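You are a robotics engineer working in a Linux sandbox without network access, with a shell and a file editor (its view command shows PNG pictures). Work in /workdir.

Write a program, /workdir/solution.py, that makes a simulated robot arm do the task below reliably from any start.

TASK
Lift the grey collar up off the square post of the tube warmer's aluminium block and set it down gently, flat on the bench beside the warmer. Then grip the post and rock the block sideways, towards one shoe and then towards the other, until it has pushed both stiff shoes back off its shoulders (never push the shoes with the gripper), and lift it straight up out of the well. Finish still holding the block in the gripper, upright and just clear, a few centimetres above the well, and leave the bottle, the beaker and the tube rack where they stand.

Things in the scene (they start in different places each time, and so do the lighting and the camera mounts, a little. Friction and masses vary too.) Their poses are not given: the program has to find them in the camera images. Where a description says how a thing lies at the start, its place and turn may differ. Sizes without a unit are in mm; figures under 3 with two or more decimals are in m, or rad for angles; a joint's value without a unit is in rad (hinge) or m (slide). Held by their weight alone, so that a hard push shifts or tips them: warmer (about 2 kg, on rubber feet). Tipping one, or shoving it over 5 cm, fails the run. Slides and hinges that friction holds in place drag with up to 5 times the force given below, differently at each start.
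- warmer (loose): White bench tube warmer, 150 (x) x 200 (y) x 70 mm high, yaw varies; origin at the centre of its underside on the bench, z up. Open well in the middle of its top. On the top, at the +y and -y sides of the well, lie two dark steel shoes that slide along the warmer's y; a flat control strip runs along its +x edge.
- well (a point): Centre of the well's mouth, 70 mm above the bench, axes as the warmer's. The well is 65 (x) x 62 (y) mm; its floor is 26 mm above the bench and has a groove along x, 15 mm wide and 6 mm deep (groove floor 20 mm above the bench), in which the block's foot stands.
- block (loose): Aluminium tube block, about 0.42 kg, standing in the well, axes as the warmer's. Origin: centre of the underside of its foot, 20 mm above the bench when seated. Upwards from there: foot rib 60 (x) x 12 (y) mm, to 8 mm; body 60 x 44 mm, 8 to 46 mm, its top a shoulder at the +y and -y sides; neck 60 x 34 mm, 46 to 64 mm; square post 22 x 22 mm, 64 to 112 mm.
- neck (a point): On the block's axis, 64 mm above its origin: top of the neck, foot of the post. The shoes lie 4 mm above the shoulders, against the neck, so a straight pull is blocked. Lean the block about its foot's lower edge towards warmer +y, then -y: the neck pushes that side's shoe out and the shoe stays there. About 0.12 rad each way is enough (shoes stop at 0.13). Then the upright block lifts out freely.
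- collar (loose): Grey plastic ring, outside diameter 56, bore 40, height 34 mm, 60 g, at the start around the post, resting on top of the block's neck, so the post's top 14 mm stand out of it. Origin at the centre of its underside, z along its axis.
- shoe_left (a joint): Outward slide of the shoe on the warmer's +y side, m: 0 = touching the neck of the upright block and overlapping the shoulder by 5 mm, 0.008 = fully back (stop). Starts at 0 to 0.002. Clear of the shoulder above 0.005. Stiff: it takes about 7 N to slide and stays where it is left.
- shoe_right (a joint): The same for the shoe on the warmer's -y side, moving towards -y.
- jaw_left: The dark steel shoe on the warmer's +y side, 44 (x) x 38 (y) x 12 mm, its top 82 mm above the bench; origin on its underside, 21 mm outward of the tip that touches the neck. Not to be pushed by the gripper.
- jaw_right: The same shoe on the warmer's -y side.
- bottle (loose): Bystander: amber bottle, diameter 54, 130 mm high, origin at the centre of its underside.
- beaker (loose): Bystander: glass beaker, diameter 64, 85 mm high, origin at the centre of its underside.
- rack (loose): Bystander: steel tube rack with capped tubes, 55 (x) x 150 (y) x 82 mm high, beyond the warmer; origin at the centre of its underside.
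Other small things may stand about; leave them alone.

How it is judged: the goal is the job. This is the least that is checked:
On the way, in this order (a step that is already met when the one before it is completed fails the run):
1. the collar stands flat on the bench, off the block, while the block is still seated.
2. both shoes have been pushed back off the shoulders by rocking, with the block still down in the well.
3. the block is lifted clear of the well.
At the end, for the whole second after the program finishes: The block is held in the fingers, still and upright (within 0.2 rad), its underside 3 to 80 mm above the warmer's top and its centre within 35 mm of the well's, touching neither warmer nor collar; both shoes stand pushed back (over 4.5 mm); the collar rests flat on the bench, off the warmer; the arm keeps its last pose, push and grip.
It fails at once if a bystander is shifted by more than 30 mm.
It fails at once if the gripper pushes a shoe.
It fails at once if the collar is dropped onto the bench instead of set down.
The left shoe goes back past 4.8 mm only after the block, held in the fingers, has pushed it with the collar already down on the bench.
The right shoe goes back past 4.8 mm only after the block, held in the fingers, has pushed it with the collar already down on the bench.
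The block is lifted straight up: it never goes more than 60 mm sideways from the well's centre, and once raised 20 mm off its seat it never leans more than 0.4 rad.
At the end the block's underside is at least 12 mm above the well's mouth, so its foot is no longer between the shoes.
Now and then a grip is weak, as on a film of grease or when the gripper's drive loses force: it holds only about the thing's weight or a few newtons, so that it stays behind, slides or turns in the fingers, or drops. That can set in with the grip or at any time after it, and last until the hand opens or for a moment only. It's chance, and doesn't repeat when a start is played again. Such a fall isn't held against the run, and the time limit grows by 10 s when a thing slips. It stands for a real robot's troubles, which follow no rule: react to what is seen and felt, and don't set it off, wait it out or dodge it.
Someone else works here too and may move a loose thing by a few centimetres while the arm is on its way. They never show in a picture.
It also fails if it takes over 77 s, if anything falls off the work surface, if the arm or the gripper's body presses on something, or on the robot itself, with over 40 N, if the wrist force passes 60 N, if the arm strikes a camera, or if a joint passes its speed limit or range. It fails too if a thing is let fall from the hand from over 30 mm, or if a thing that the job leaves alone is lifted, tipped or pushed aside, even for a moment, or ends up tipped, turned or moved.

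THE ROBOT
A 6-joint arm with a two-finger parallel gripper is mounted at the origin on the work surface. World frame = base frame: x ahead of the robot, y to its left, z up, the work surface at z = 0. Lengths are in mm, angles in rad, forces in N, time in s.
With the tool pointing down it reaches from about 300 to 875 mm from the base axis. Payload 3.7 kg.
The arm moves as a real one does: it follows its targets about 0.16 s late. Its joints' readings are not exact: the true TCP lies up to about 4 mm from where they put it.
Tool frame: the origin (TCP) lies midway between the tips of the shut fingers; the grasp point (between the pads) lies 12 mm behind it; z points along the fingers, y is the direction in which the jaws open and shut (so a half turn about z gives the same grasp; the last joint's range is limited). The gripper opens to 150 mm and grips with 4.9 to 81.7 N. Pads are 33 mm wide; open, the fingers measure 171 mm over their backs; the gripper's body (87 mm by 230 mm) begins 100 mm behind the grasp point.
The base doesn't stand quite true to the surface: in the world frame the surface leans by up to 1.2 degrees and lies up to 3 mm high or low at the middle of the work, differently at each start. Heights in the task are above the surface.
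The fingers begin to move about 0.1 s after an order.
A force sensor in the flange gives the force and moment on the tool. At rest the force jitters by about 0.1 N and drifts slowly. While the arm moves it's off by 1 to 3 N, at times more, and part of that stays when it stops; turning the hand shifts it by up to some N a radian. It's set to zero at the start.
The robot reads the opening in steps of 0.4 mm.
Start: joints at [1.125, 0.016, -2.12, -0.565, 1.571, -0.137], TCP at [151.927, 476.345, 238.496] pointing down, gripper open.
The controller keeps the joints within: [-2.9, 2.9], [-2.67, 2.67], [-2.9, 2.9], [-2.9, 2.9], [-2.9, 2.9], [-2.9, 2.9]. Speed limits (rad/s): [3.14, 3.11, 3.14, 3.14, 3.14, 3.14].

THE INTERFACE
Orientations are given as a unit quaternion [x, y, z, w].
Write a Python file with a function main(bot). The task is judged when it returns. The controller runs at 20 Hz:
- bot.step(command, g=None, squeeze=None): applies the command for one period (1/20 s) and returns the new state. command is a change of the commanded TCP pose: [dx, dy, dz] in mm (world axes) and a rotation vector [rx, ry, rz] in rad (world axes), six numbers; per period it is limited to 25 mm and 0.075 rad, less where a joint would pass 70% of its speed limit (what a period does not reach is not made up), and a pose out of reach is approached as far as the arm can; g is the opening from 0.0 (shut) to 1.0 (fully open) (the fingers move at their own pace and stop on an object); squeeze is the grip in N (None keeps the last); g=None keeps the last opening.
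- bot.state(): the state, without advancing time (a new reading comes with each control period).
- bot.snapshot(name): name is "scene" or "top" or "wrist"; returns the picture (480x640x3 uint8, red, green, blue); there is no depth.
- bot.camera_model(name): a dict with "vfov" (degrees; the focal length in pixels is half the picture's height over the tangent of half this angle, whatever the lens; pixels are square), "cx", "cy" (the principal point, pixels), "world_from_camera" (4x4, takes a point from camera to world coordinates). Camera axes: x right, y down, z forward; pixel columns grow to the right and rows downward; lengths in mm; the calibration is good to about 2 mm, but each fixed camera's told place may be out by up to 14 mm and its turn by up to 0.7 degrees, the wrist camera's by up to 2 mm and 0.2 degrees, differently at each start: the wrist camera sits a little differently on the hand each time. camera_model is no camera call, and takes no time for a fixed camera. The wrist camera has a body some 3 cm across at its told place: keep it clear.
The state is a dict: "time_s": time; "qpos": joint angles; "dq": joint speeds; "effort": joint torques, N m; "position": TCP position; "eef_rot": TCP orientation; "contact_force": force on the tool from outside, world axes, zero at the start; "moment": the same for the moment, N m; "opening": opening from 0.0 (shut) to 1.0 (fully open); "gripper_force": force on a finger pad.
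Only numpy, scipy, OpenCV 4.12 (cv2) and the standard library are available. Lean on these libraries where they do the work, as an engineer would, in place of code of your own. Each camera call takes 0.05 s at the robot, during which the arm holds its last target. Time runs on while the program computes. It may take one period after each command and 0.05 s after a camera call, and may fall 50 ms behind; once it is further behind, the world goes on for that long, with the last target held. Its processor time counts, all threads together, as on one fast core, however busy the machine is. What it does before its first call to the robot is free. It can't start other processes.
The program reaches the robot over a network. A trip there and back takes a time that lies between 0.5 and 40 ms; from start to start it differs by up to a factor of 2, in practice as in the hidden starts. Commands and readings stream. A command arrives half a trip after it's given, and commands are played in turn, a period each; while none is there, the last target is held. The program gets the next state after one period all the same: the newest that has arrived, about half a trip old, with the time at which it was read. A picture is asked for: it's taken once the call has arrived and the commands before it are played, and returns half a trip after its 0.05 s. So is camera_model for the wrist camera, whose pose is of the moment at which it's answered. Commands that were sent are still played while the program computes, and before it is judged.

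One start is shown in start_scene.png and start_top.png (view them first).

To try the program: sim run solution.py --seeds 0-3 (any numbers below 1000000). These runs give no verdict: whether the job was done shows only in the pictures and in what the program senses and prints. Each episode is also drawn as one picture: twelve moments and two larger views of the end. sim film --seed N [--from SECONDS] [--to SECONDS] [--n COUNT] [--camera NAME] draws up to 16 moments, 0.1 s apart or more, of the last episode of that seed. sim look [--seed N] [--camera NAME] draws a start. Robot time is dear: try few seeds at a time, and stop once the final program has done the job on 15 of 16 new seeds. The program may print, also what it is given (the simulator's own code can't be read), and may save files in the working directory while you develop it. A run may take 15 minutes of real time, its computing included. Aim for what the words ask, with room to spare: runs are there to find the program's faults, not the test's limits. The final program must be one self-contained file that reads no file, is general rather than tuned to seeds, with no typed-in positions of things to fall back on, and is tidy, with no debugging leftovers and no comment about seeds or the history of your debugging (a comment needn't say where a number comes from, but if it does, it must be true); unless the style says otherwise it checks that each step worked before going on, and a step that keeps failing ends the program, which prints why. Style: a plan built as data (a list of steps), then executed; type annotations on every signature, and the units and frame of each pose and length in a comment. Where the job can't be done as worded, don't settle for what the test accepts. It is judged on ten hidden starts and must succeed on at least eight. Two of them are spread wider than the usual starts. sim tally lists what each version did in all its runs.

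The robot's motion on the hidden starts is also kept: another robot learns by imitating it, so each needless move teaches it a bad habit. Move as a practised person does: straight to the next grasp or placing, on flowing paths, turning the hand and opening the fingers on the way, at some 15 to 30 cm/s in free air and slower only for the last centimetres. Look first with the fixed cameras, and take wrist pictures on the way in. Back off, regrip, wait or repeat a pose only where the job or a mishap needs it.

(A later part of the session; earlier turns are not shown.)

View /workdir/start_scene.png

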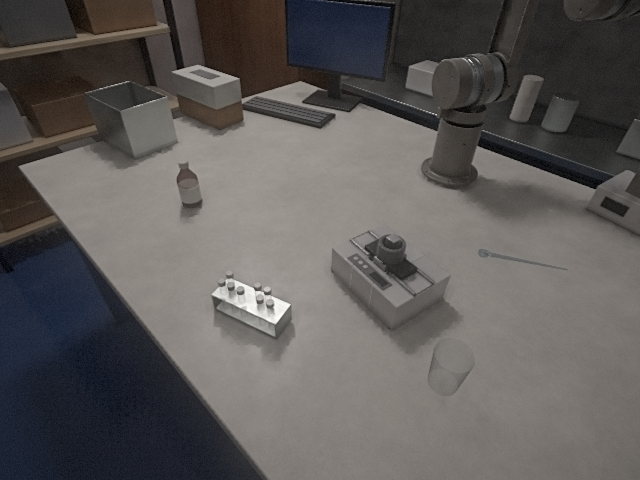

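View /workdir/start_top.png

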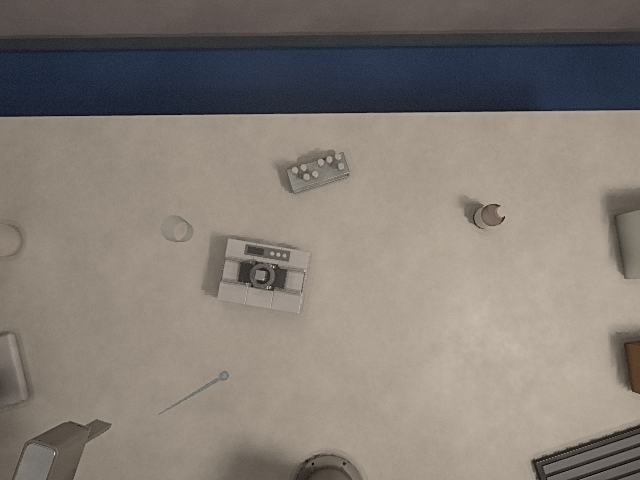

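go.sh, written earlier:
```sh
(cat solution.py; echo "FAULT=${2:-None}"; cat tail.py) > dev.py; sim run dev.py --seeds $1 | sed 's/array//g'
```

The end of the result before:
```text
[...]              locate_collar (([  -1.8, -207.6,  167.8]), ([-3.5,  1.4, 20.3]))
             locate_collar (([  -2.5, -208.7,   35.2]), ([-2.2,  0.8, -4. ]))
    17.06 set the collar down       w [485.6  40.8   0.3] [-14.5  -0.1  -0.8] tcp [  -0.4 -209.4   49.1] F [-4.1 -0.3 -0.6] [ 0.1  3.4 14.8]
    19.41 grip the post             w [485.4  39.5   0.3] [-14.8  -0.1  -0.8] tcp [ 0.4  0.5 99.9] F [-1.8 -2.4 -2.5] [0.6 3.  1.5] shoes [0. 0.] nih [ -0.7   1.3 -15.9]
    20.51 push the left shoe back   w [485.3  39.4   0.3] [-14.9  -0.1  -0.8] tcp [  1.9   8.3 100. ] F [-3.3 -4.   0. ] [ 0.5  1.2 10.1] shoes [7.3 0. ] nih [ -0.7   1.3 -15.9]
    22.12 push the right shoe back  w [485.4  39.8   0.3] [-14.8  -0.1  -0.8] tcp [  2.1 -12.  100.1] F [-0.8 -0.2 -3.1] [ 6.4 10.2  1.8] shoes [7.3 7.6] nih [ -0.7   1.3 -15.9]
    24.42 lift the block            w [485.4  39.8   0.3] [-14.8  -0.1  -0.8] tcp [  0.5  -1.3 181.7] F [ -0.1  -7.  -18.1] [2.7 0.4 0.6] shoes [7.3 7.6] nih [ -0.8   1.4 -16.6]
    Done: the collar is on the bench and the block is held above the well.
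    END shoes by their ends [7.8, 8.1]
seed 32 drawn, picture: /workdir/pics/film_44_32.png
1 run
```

```bash
cd /workdir; python3 - <<'E'
import ast,re
s=open('solution.py').read();t=ast.parse(s)
for n in ast.walk(t):
    if isinstance(n,ast.FunctionDef):
        if n.returns is None or any(a.annotation is None and a.arg!='self' for a in n.args.args): print('untyped',n.name)
        if len(re.findall(r'\b'+n.name+r'\b',s))<2: print('unused',n.name)
for n in set(re.findall(r'\b[A-Z][A-Z_]{2,}\b',s)):
    if len(re.findall(r'\b'+n+r'\b',s))<2: print('unused',n)
print(len(s.splitlines()),max(map(len,s.splitlines())))
E
sim run solution.py --seeds 100-115 | grep -v drawn
```

```text
unused main
unused TM_CCORR
unused TM_CCOEFF_NORMED
unused INTER_LINEAR
unused WARP_INVERSE_MAP
931 114
seed 100: ran (16.72 s)
  peaks (forces smoothed over 0.04 s; joint_speed as a share of its limit): {'wrist_N': 16.59, 'joint_speed': 0.32}
  printed:
    Done: the collar is on the bench and the block is held above the well.
seed 101: ran (16.27 s)
  peaks (forces smoothed over 0.04 s; joint_speed as a share of its limit): {'wrist_N': 21.18, 'joint_speed': 0.49}
  printed:
    Done: the collar is on the bench and the block is held above the well.
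seed 102: ran (15.77 s)
  peaks (forces smoothed over 0.04 s; joint_speed as a share of its limit): {'wrist_N': 17.99, 'joint_speed': 0.42}
  printed:
    Done: the collar is on the bench and the block is held above the well.
seed 103: ran (19.32 s)
  peaks (forces smoothed over 0.04 s; joint_speed as a share of its limit): {'wrist_N': 28.55, 'joint_speed': 0.37}
  printed:
    Could not lift the collar: the grip on the collar gave way.
    Done: the collar is on the bench and the block is held above the well.
seed 104: ran (16.12 s)
  peaks (forces smoothed over 0.04 s; joint_speed as a share of its limit): {'wrist_N': 16.97, 'joint_speed': 0.27}
  printed:
    Done: the collar is on the bench and the block is held above the well.
seed 105: ran (16.02 s)
  peaks (forces smoothed over 0.04 s; joint_speed as a share of its limit): {'wrist_N': 15.95, 'joint_speed': 0.31}
  printed:
    Done: the collar is on the bench and the block is held above the well.
seed 106: ran (16.22 s)
  peaks (forces smoothed over 0.04 s; joint_speed as a share of its limit): {'wrist_N': 17.94, 'joint_speed': 0.41}
  printed:
    Done: the collar is on the bench and the block is held above the well.
seed 107: ran (17.93 s)
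  peaks (forces smoothed over 0.04 s; joint_speed as a share of its limit): {'wrist_N': 19.95, 'joint_speed': 0.26}
  printed:
    Could not push the right shoe back: the grip on the post gave way.
    Done: the collar is on the bench and the block is held above the well.
seed 108: ran (16.62 s)
  peaks (forces smoothed over 0.04 s; joint_speed as a share of its limit): {'wrist_N': 16.64, 'joint_speed': 0.29}
  printed:
    Done: the collar is on the bench and the block is held above the well.
seed 109: ran (15.97 s)
  peaks (forces smoothed over 0.04 s; joint_speed as a share of its limit): {'wrist_N': 16.98, 'joint_speed': 0.34}
  printed:
    Done: the collar is on the bench and the block is held above the well.
seed 110: ran (16.57 s)
  peaks (forces smoothed over 0.04 s; joint_speed as a share of its limit): {'wrist_N': 18.71, 'joint_speed': 0.47}
  printed:
    Done: the collar is on the bench and the block is held above the well.
seed 111: ran (17.07 s)
  peaks (forces smoothed over 0.04 s; joint_speed as a share of its limit): {'wrist_N': 19.35, 'joint_speed': 0.3}
  printed:
    Done: the collar is on the bench and the block is held above the well.
seed 112: ran (16.02 s)
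  peaks (forces smoothed over 0.04 s; joint_speed as a share of its limit): {'wrist_N': 16.52, 'joint_speed': 0.47}
  printed:
    Done: the collar is on the bench and the block is held above the well.
seed 113: ran (16.92 s)
  peaks (forces smoothed over 0.04 s; joint_speed as a share of its limit): {'wrist_N': 20.6, 'joint_speed': 0.35}
  printed:
    Done: the collar is on the bench and the block is held above the well.
seed 114: ran (17.02 s)
  peaks (forces smoothed over 0.04 s; joint_speed as a share of its limit): {'wrist_N': 21.95, 'joint_speed': 0.3}
  printed:
    Done: the collar is on the bench and the block is held above the well.
seed 115: ran (15.92 s)
  peaks (forces smoothed over 0.04 s; joint_speed as a share of its limit): {'wrist_N': 23.56, 'joint_speed': 0.48}
  printed:
    Done: the collar is on the bench and the block is held above the well.
16 run
```

```bash
cd /workdir; python3 -c "
import cv2,numpy as np,glob
I=[cv2.imread(glob.glob(f'pics/film_*_{s}.png')[0]) for s in range(100,116)]
g=lambda o:np.vstack([np.hstack(o[i:i+4]) for i in range(0,16,4)])
cv2.imwrite('m0.png',g([i[675:,:600] for i in I]))
cv2.imwrite('m1.png',g([cv2.resize(i[450:675,900:],None,fx=2,fy=2,interpolation=cv2.INTER_CUBIC) for i in I]))
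"; grep -c '^def \|^class ' solution.py; grep '^def \|^class ' solution.py | sort | uniq -d; sim tally | tail -5
```

View /workdir/m0.png

View /workdir/m1.png

```text
46
version 22, dev.py: 1 runs, on seeds 30; peak wrist force 37 N, highest fall 72 mm, largest shift of a thing to be left alone 0 mm
version 23, dev.py: 1 runs, on seeds 30; peak wrist force 26 N, highest fall 70 mm, largest shift of a thing to be left alone 0 mm
version 24, dev.py: 1 runs, on seeds 32; peak wrist force 63 N, highest fall 0 mm, largest shift of a thing to be left alone 0 mm
version 25, dev.py: 1 runs, on seeds 32; peak wrist force 16 N, highest fall 0 mm, largest shift of a thing to be left alone 0 mm
version 26, solution.py as it stands: 16 runs, on seeds 100-115; peak wrist force 29 N, highest fall 0 mm, largest shift of a thing to be left alone 0 mm
```

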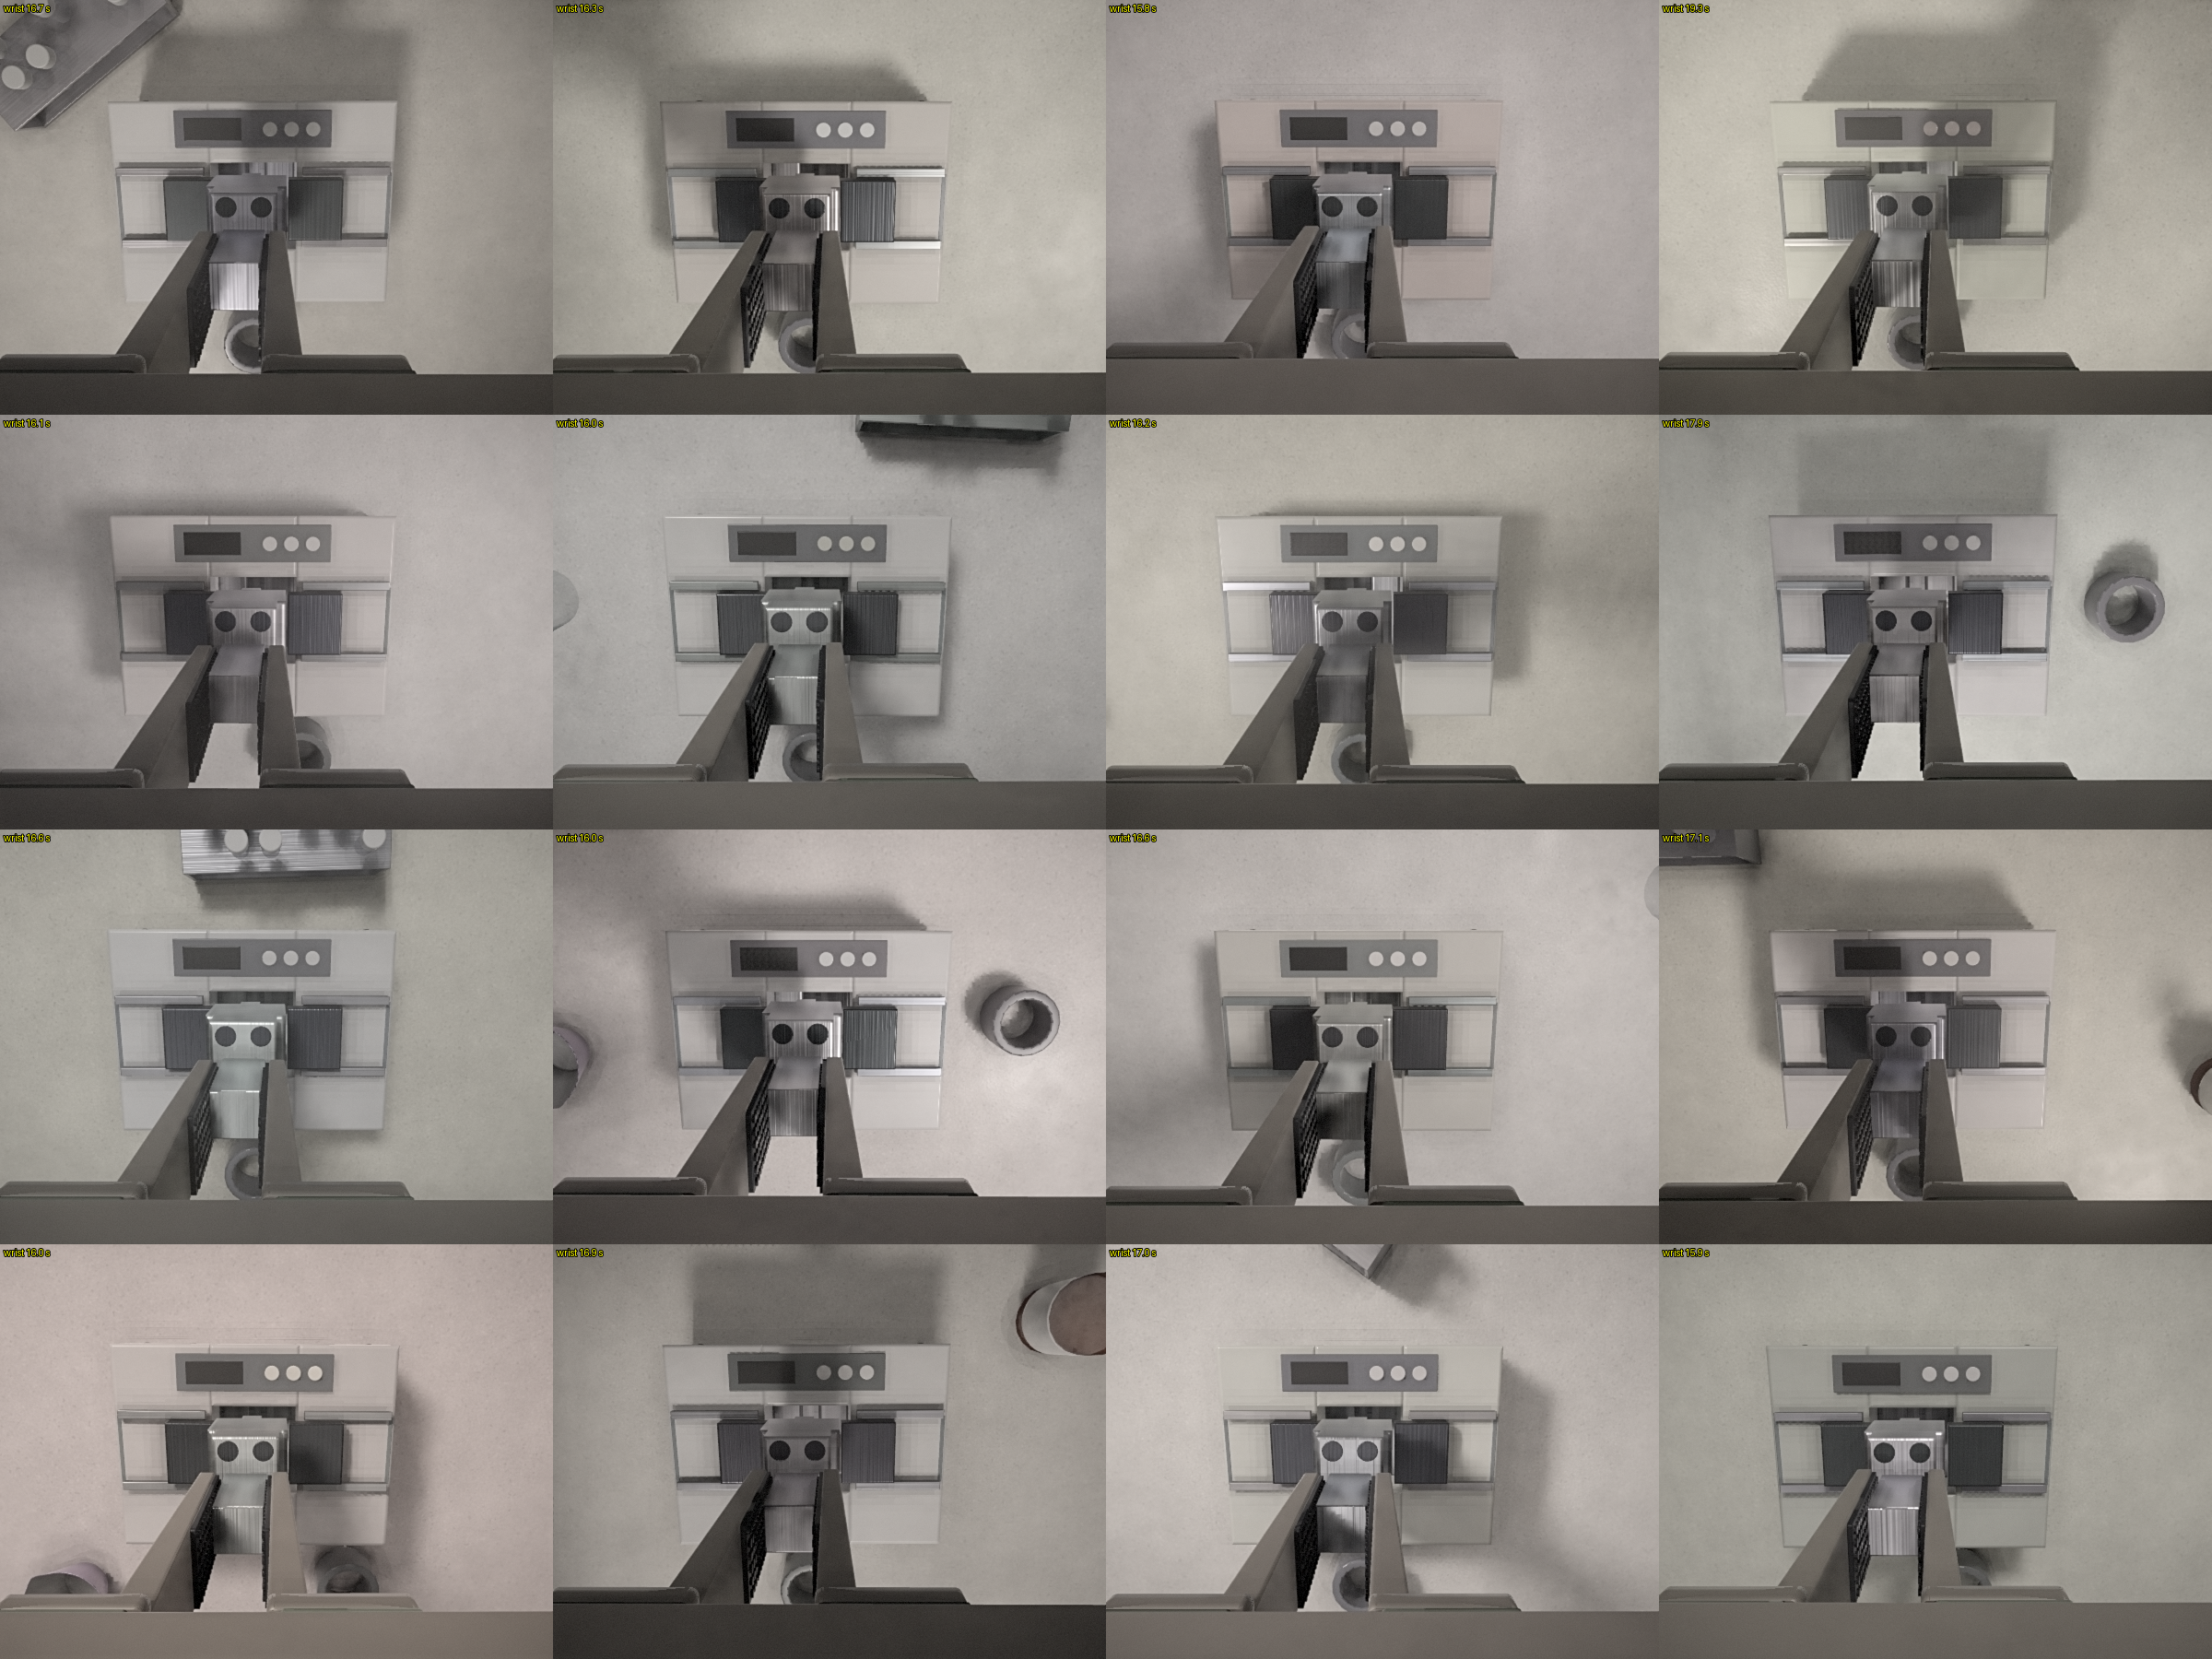

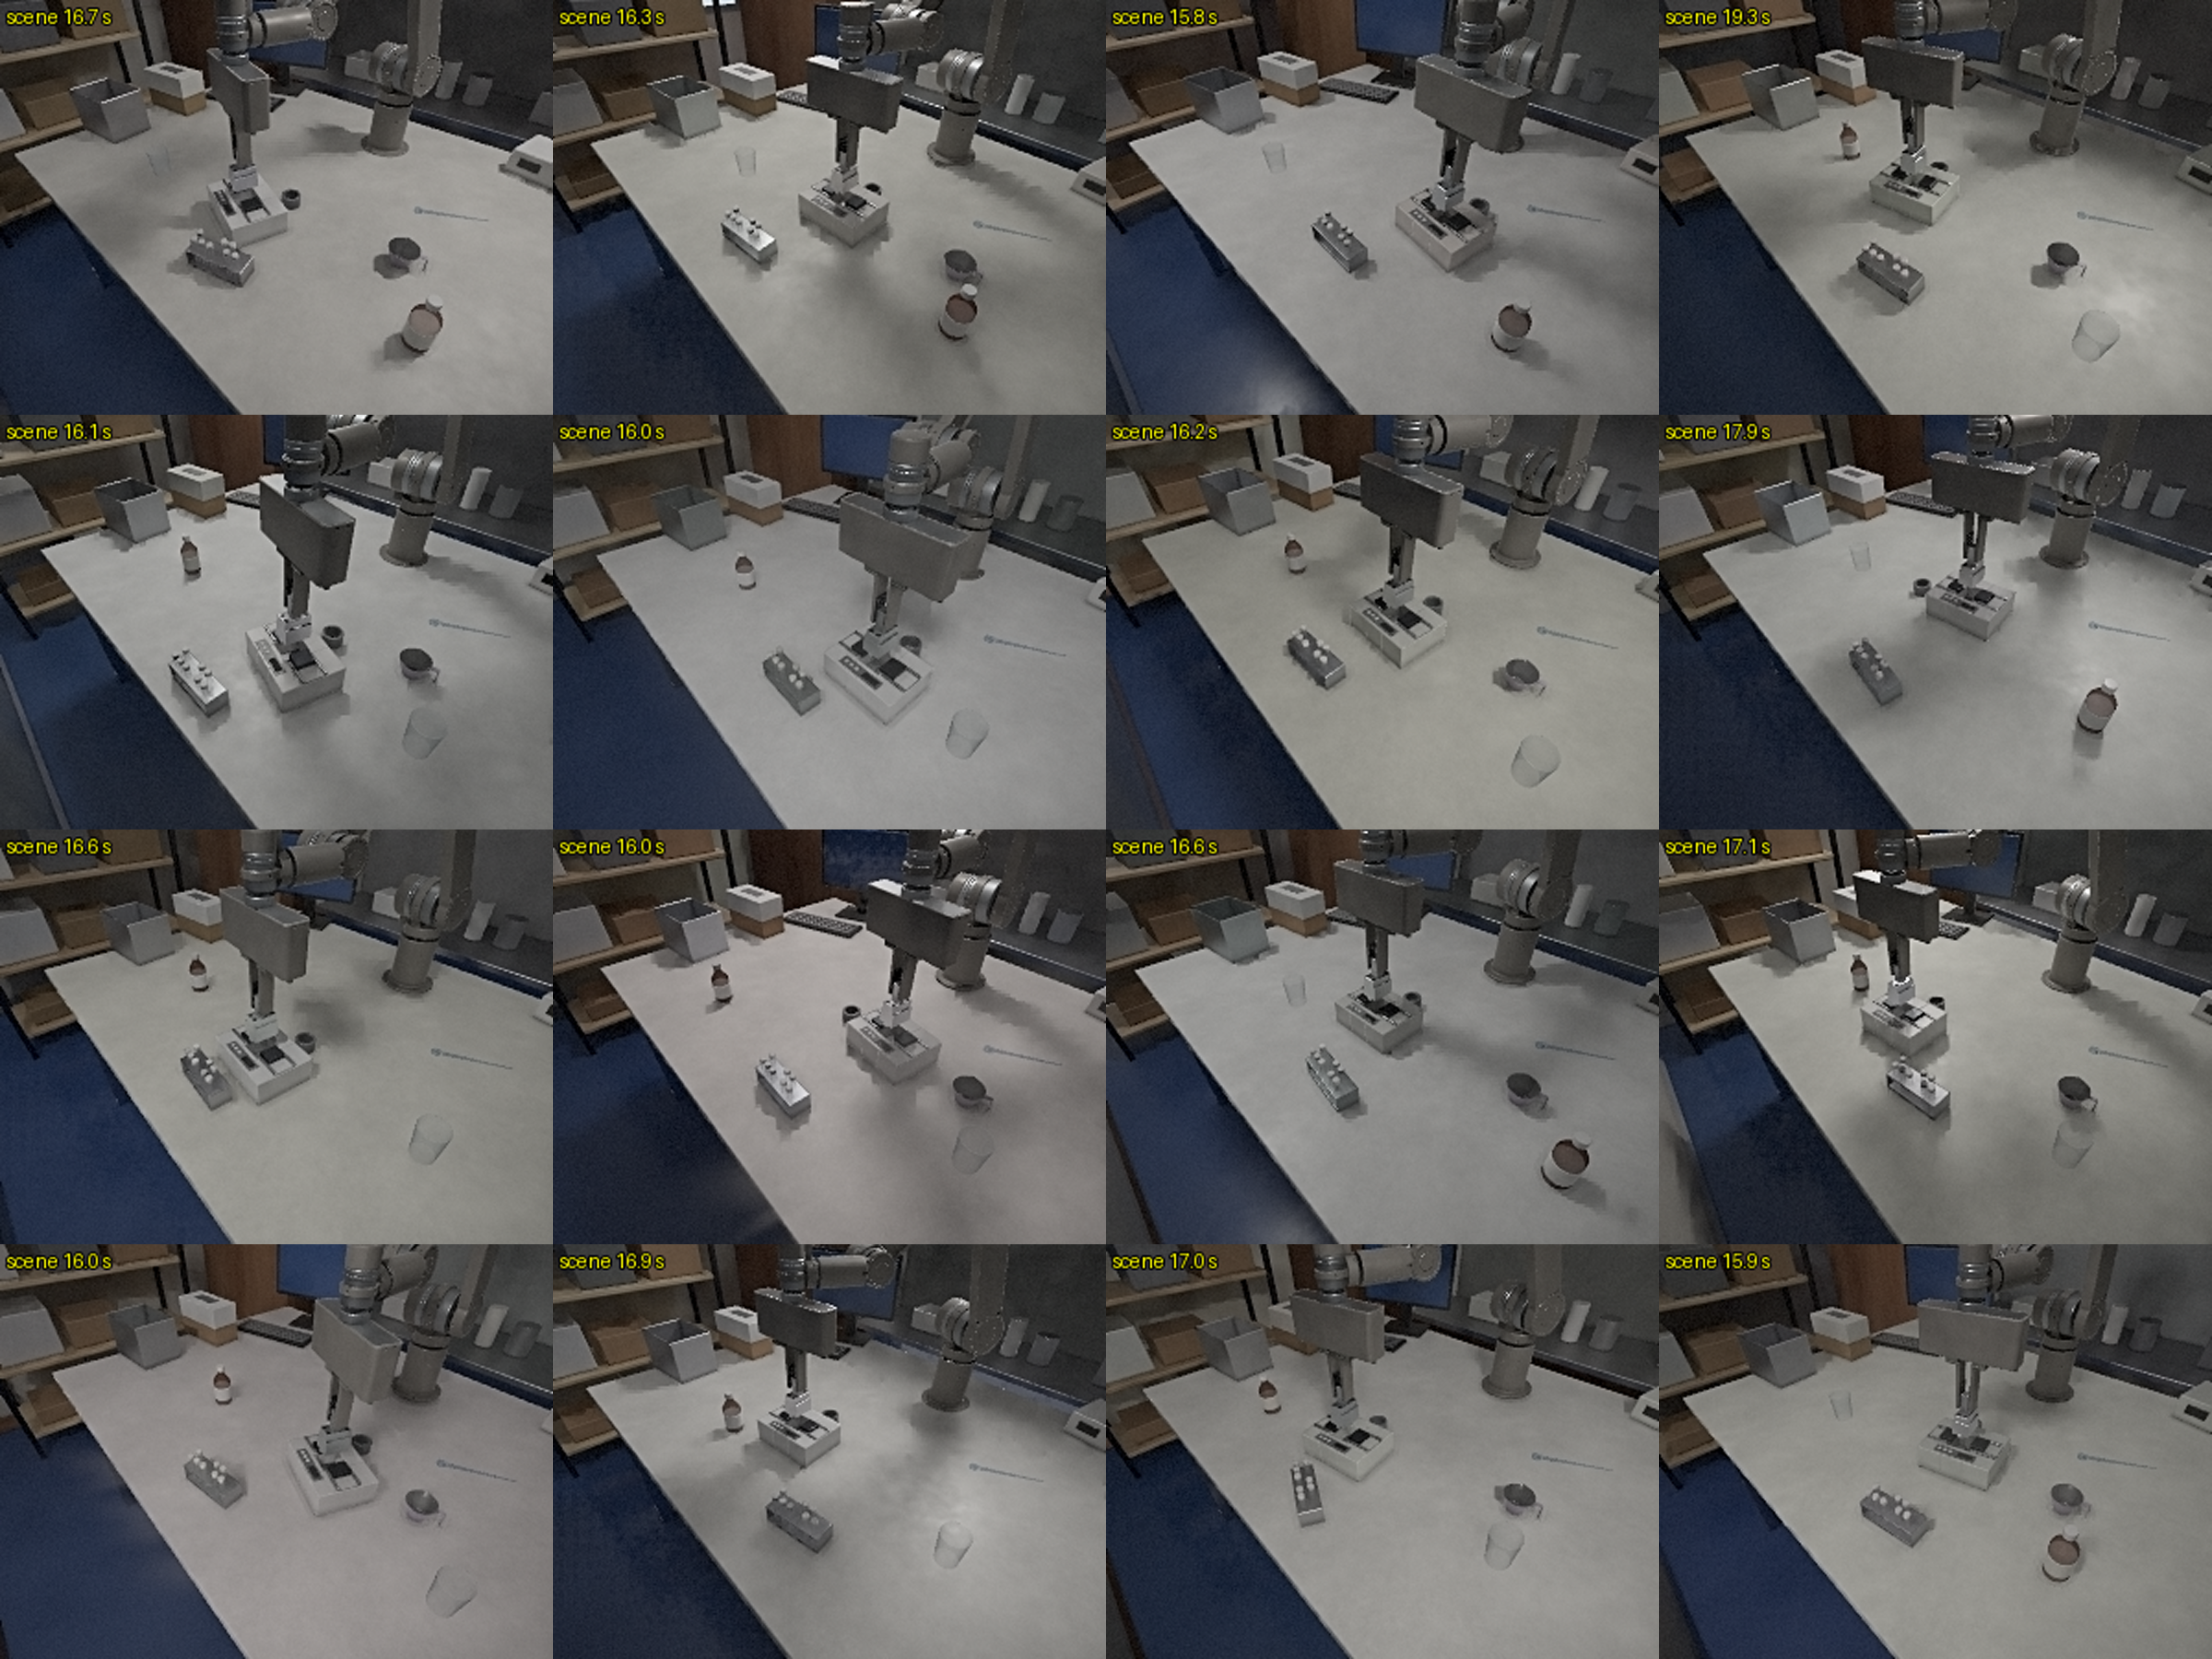

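```bash
cd /workdir; sim tally | cut -c1-190; mkdir -p dev && mv d tops dev.py ed.py go.sh off.py probe.py cal.py r.py r2.py t1.py tail.py v0.py m*.png dev/; rm -rf __pycache__; ls
```

```text
versions 1-14: 33 runs
version 15, dev.py: 1 runs, on seeds 24; peak wrist force 18 N, highest fall 0 mm, largest shift of a thing to be left alone 0 mm
version 16, dev.py: 1 runs, on seeds 25; peak wrist force 19 N, highest fall 0 mm, largest shift of a thing to be left alone 0 mm
version 17, dev.py: 1 runs, on seeds 26; peak wrist force 22 N, highest fall 33 mm, largest shift of a thing to be left alone 0 mm
version 18, dev.py: 1 runs, on seeds 27; peak wrist force 26 N, highest fall 0 mm, largest shift of a thing to be left alone 0 mm
version 19, dev.py: 1 runs, on seeds 28; peak wrist force 19 N, highest fall 0 mm, largest shift of a thing to be left alone 0 mm
version 20, dev.py: 1 runs, on seeds 29; peak wrist force 2 N, highest fall 73 mm, largest shift of a thing to be left alone 0 mm
version 21, dev.py: 1 runs, on seeds 31; peak wrist force 17 N, highest fall 53 mm, largest shift of a thing to be left alone 0 mm
version 22, dev.py: 1 runs, on seeds 30; peak wrist force 37 N, highest fall 72 mm, largest shift of a thing to be left alone 0 mm
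version 23, dev.py: 1 runs, on seeds 30; peak wrist force 26 N, highest fall 70 mm, largest shift of a thing to be left alone 0 mm
version 24, dev.py: 1 runs, on seeds 32; peak wrist force 63 N, highest fall 0 mm, largest shift of a thing to be left alone 0 mm
version 25, dev.py: 1 runs, on seeds 32; peak wrist force 16 N, highest fall 0 mm, largest shift of a thing to be left alone 0 mm
version 26, solution.py as it stands: 16 runs, on seeds 100-115; peak wrist force 29 N, highest fall 0 mm, largest shift of a thing to be left alone 0 mm
dev
pics
solution.py
start_scene.png
start_top.png
```

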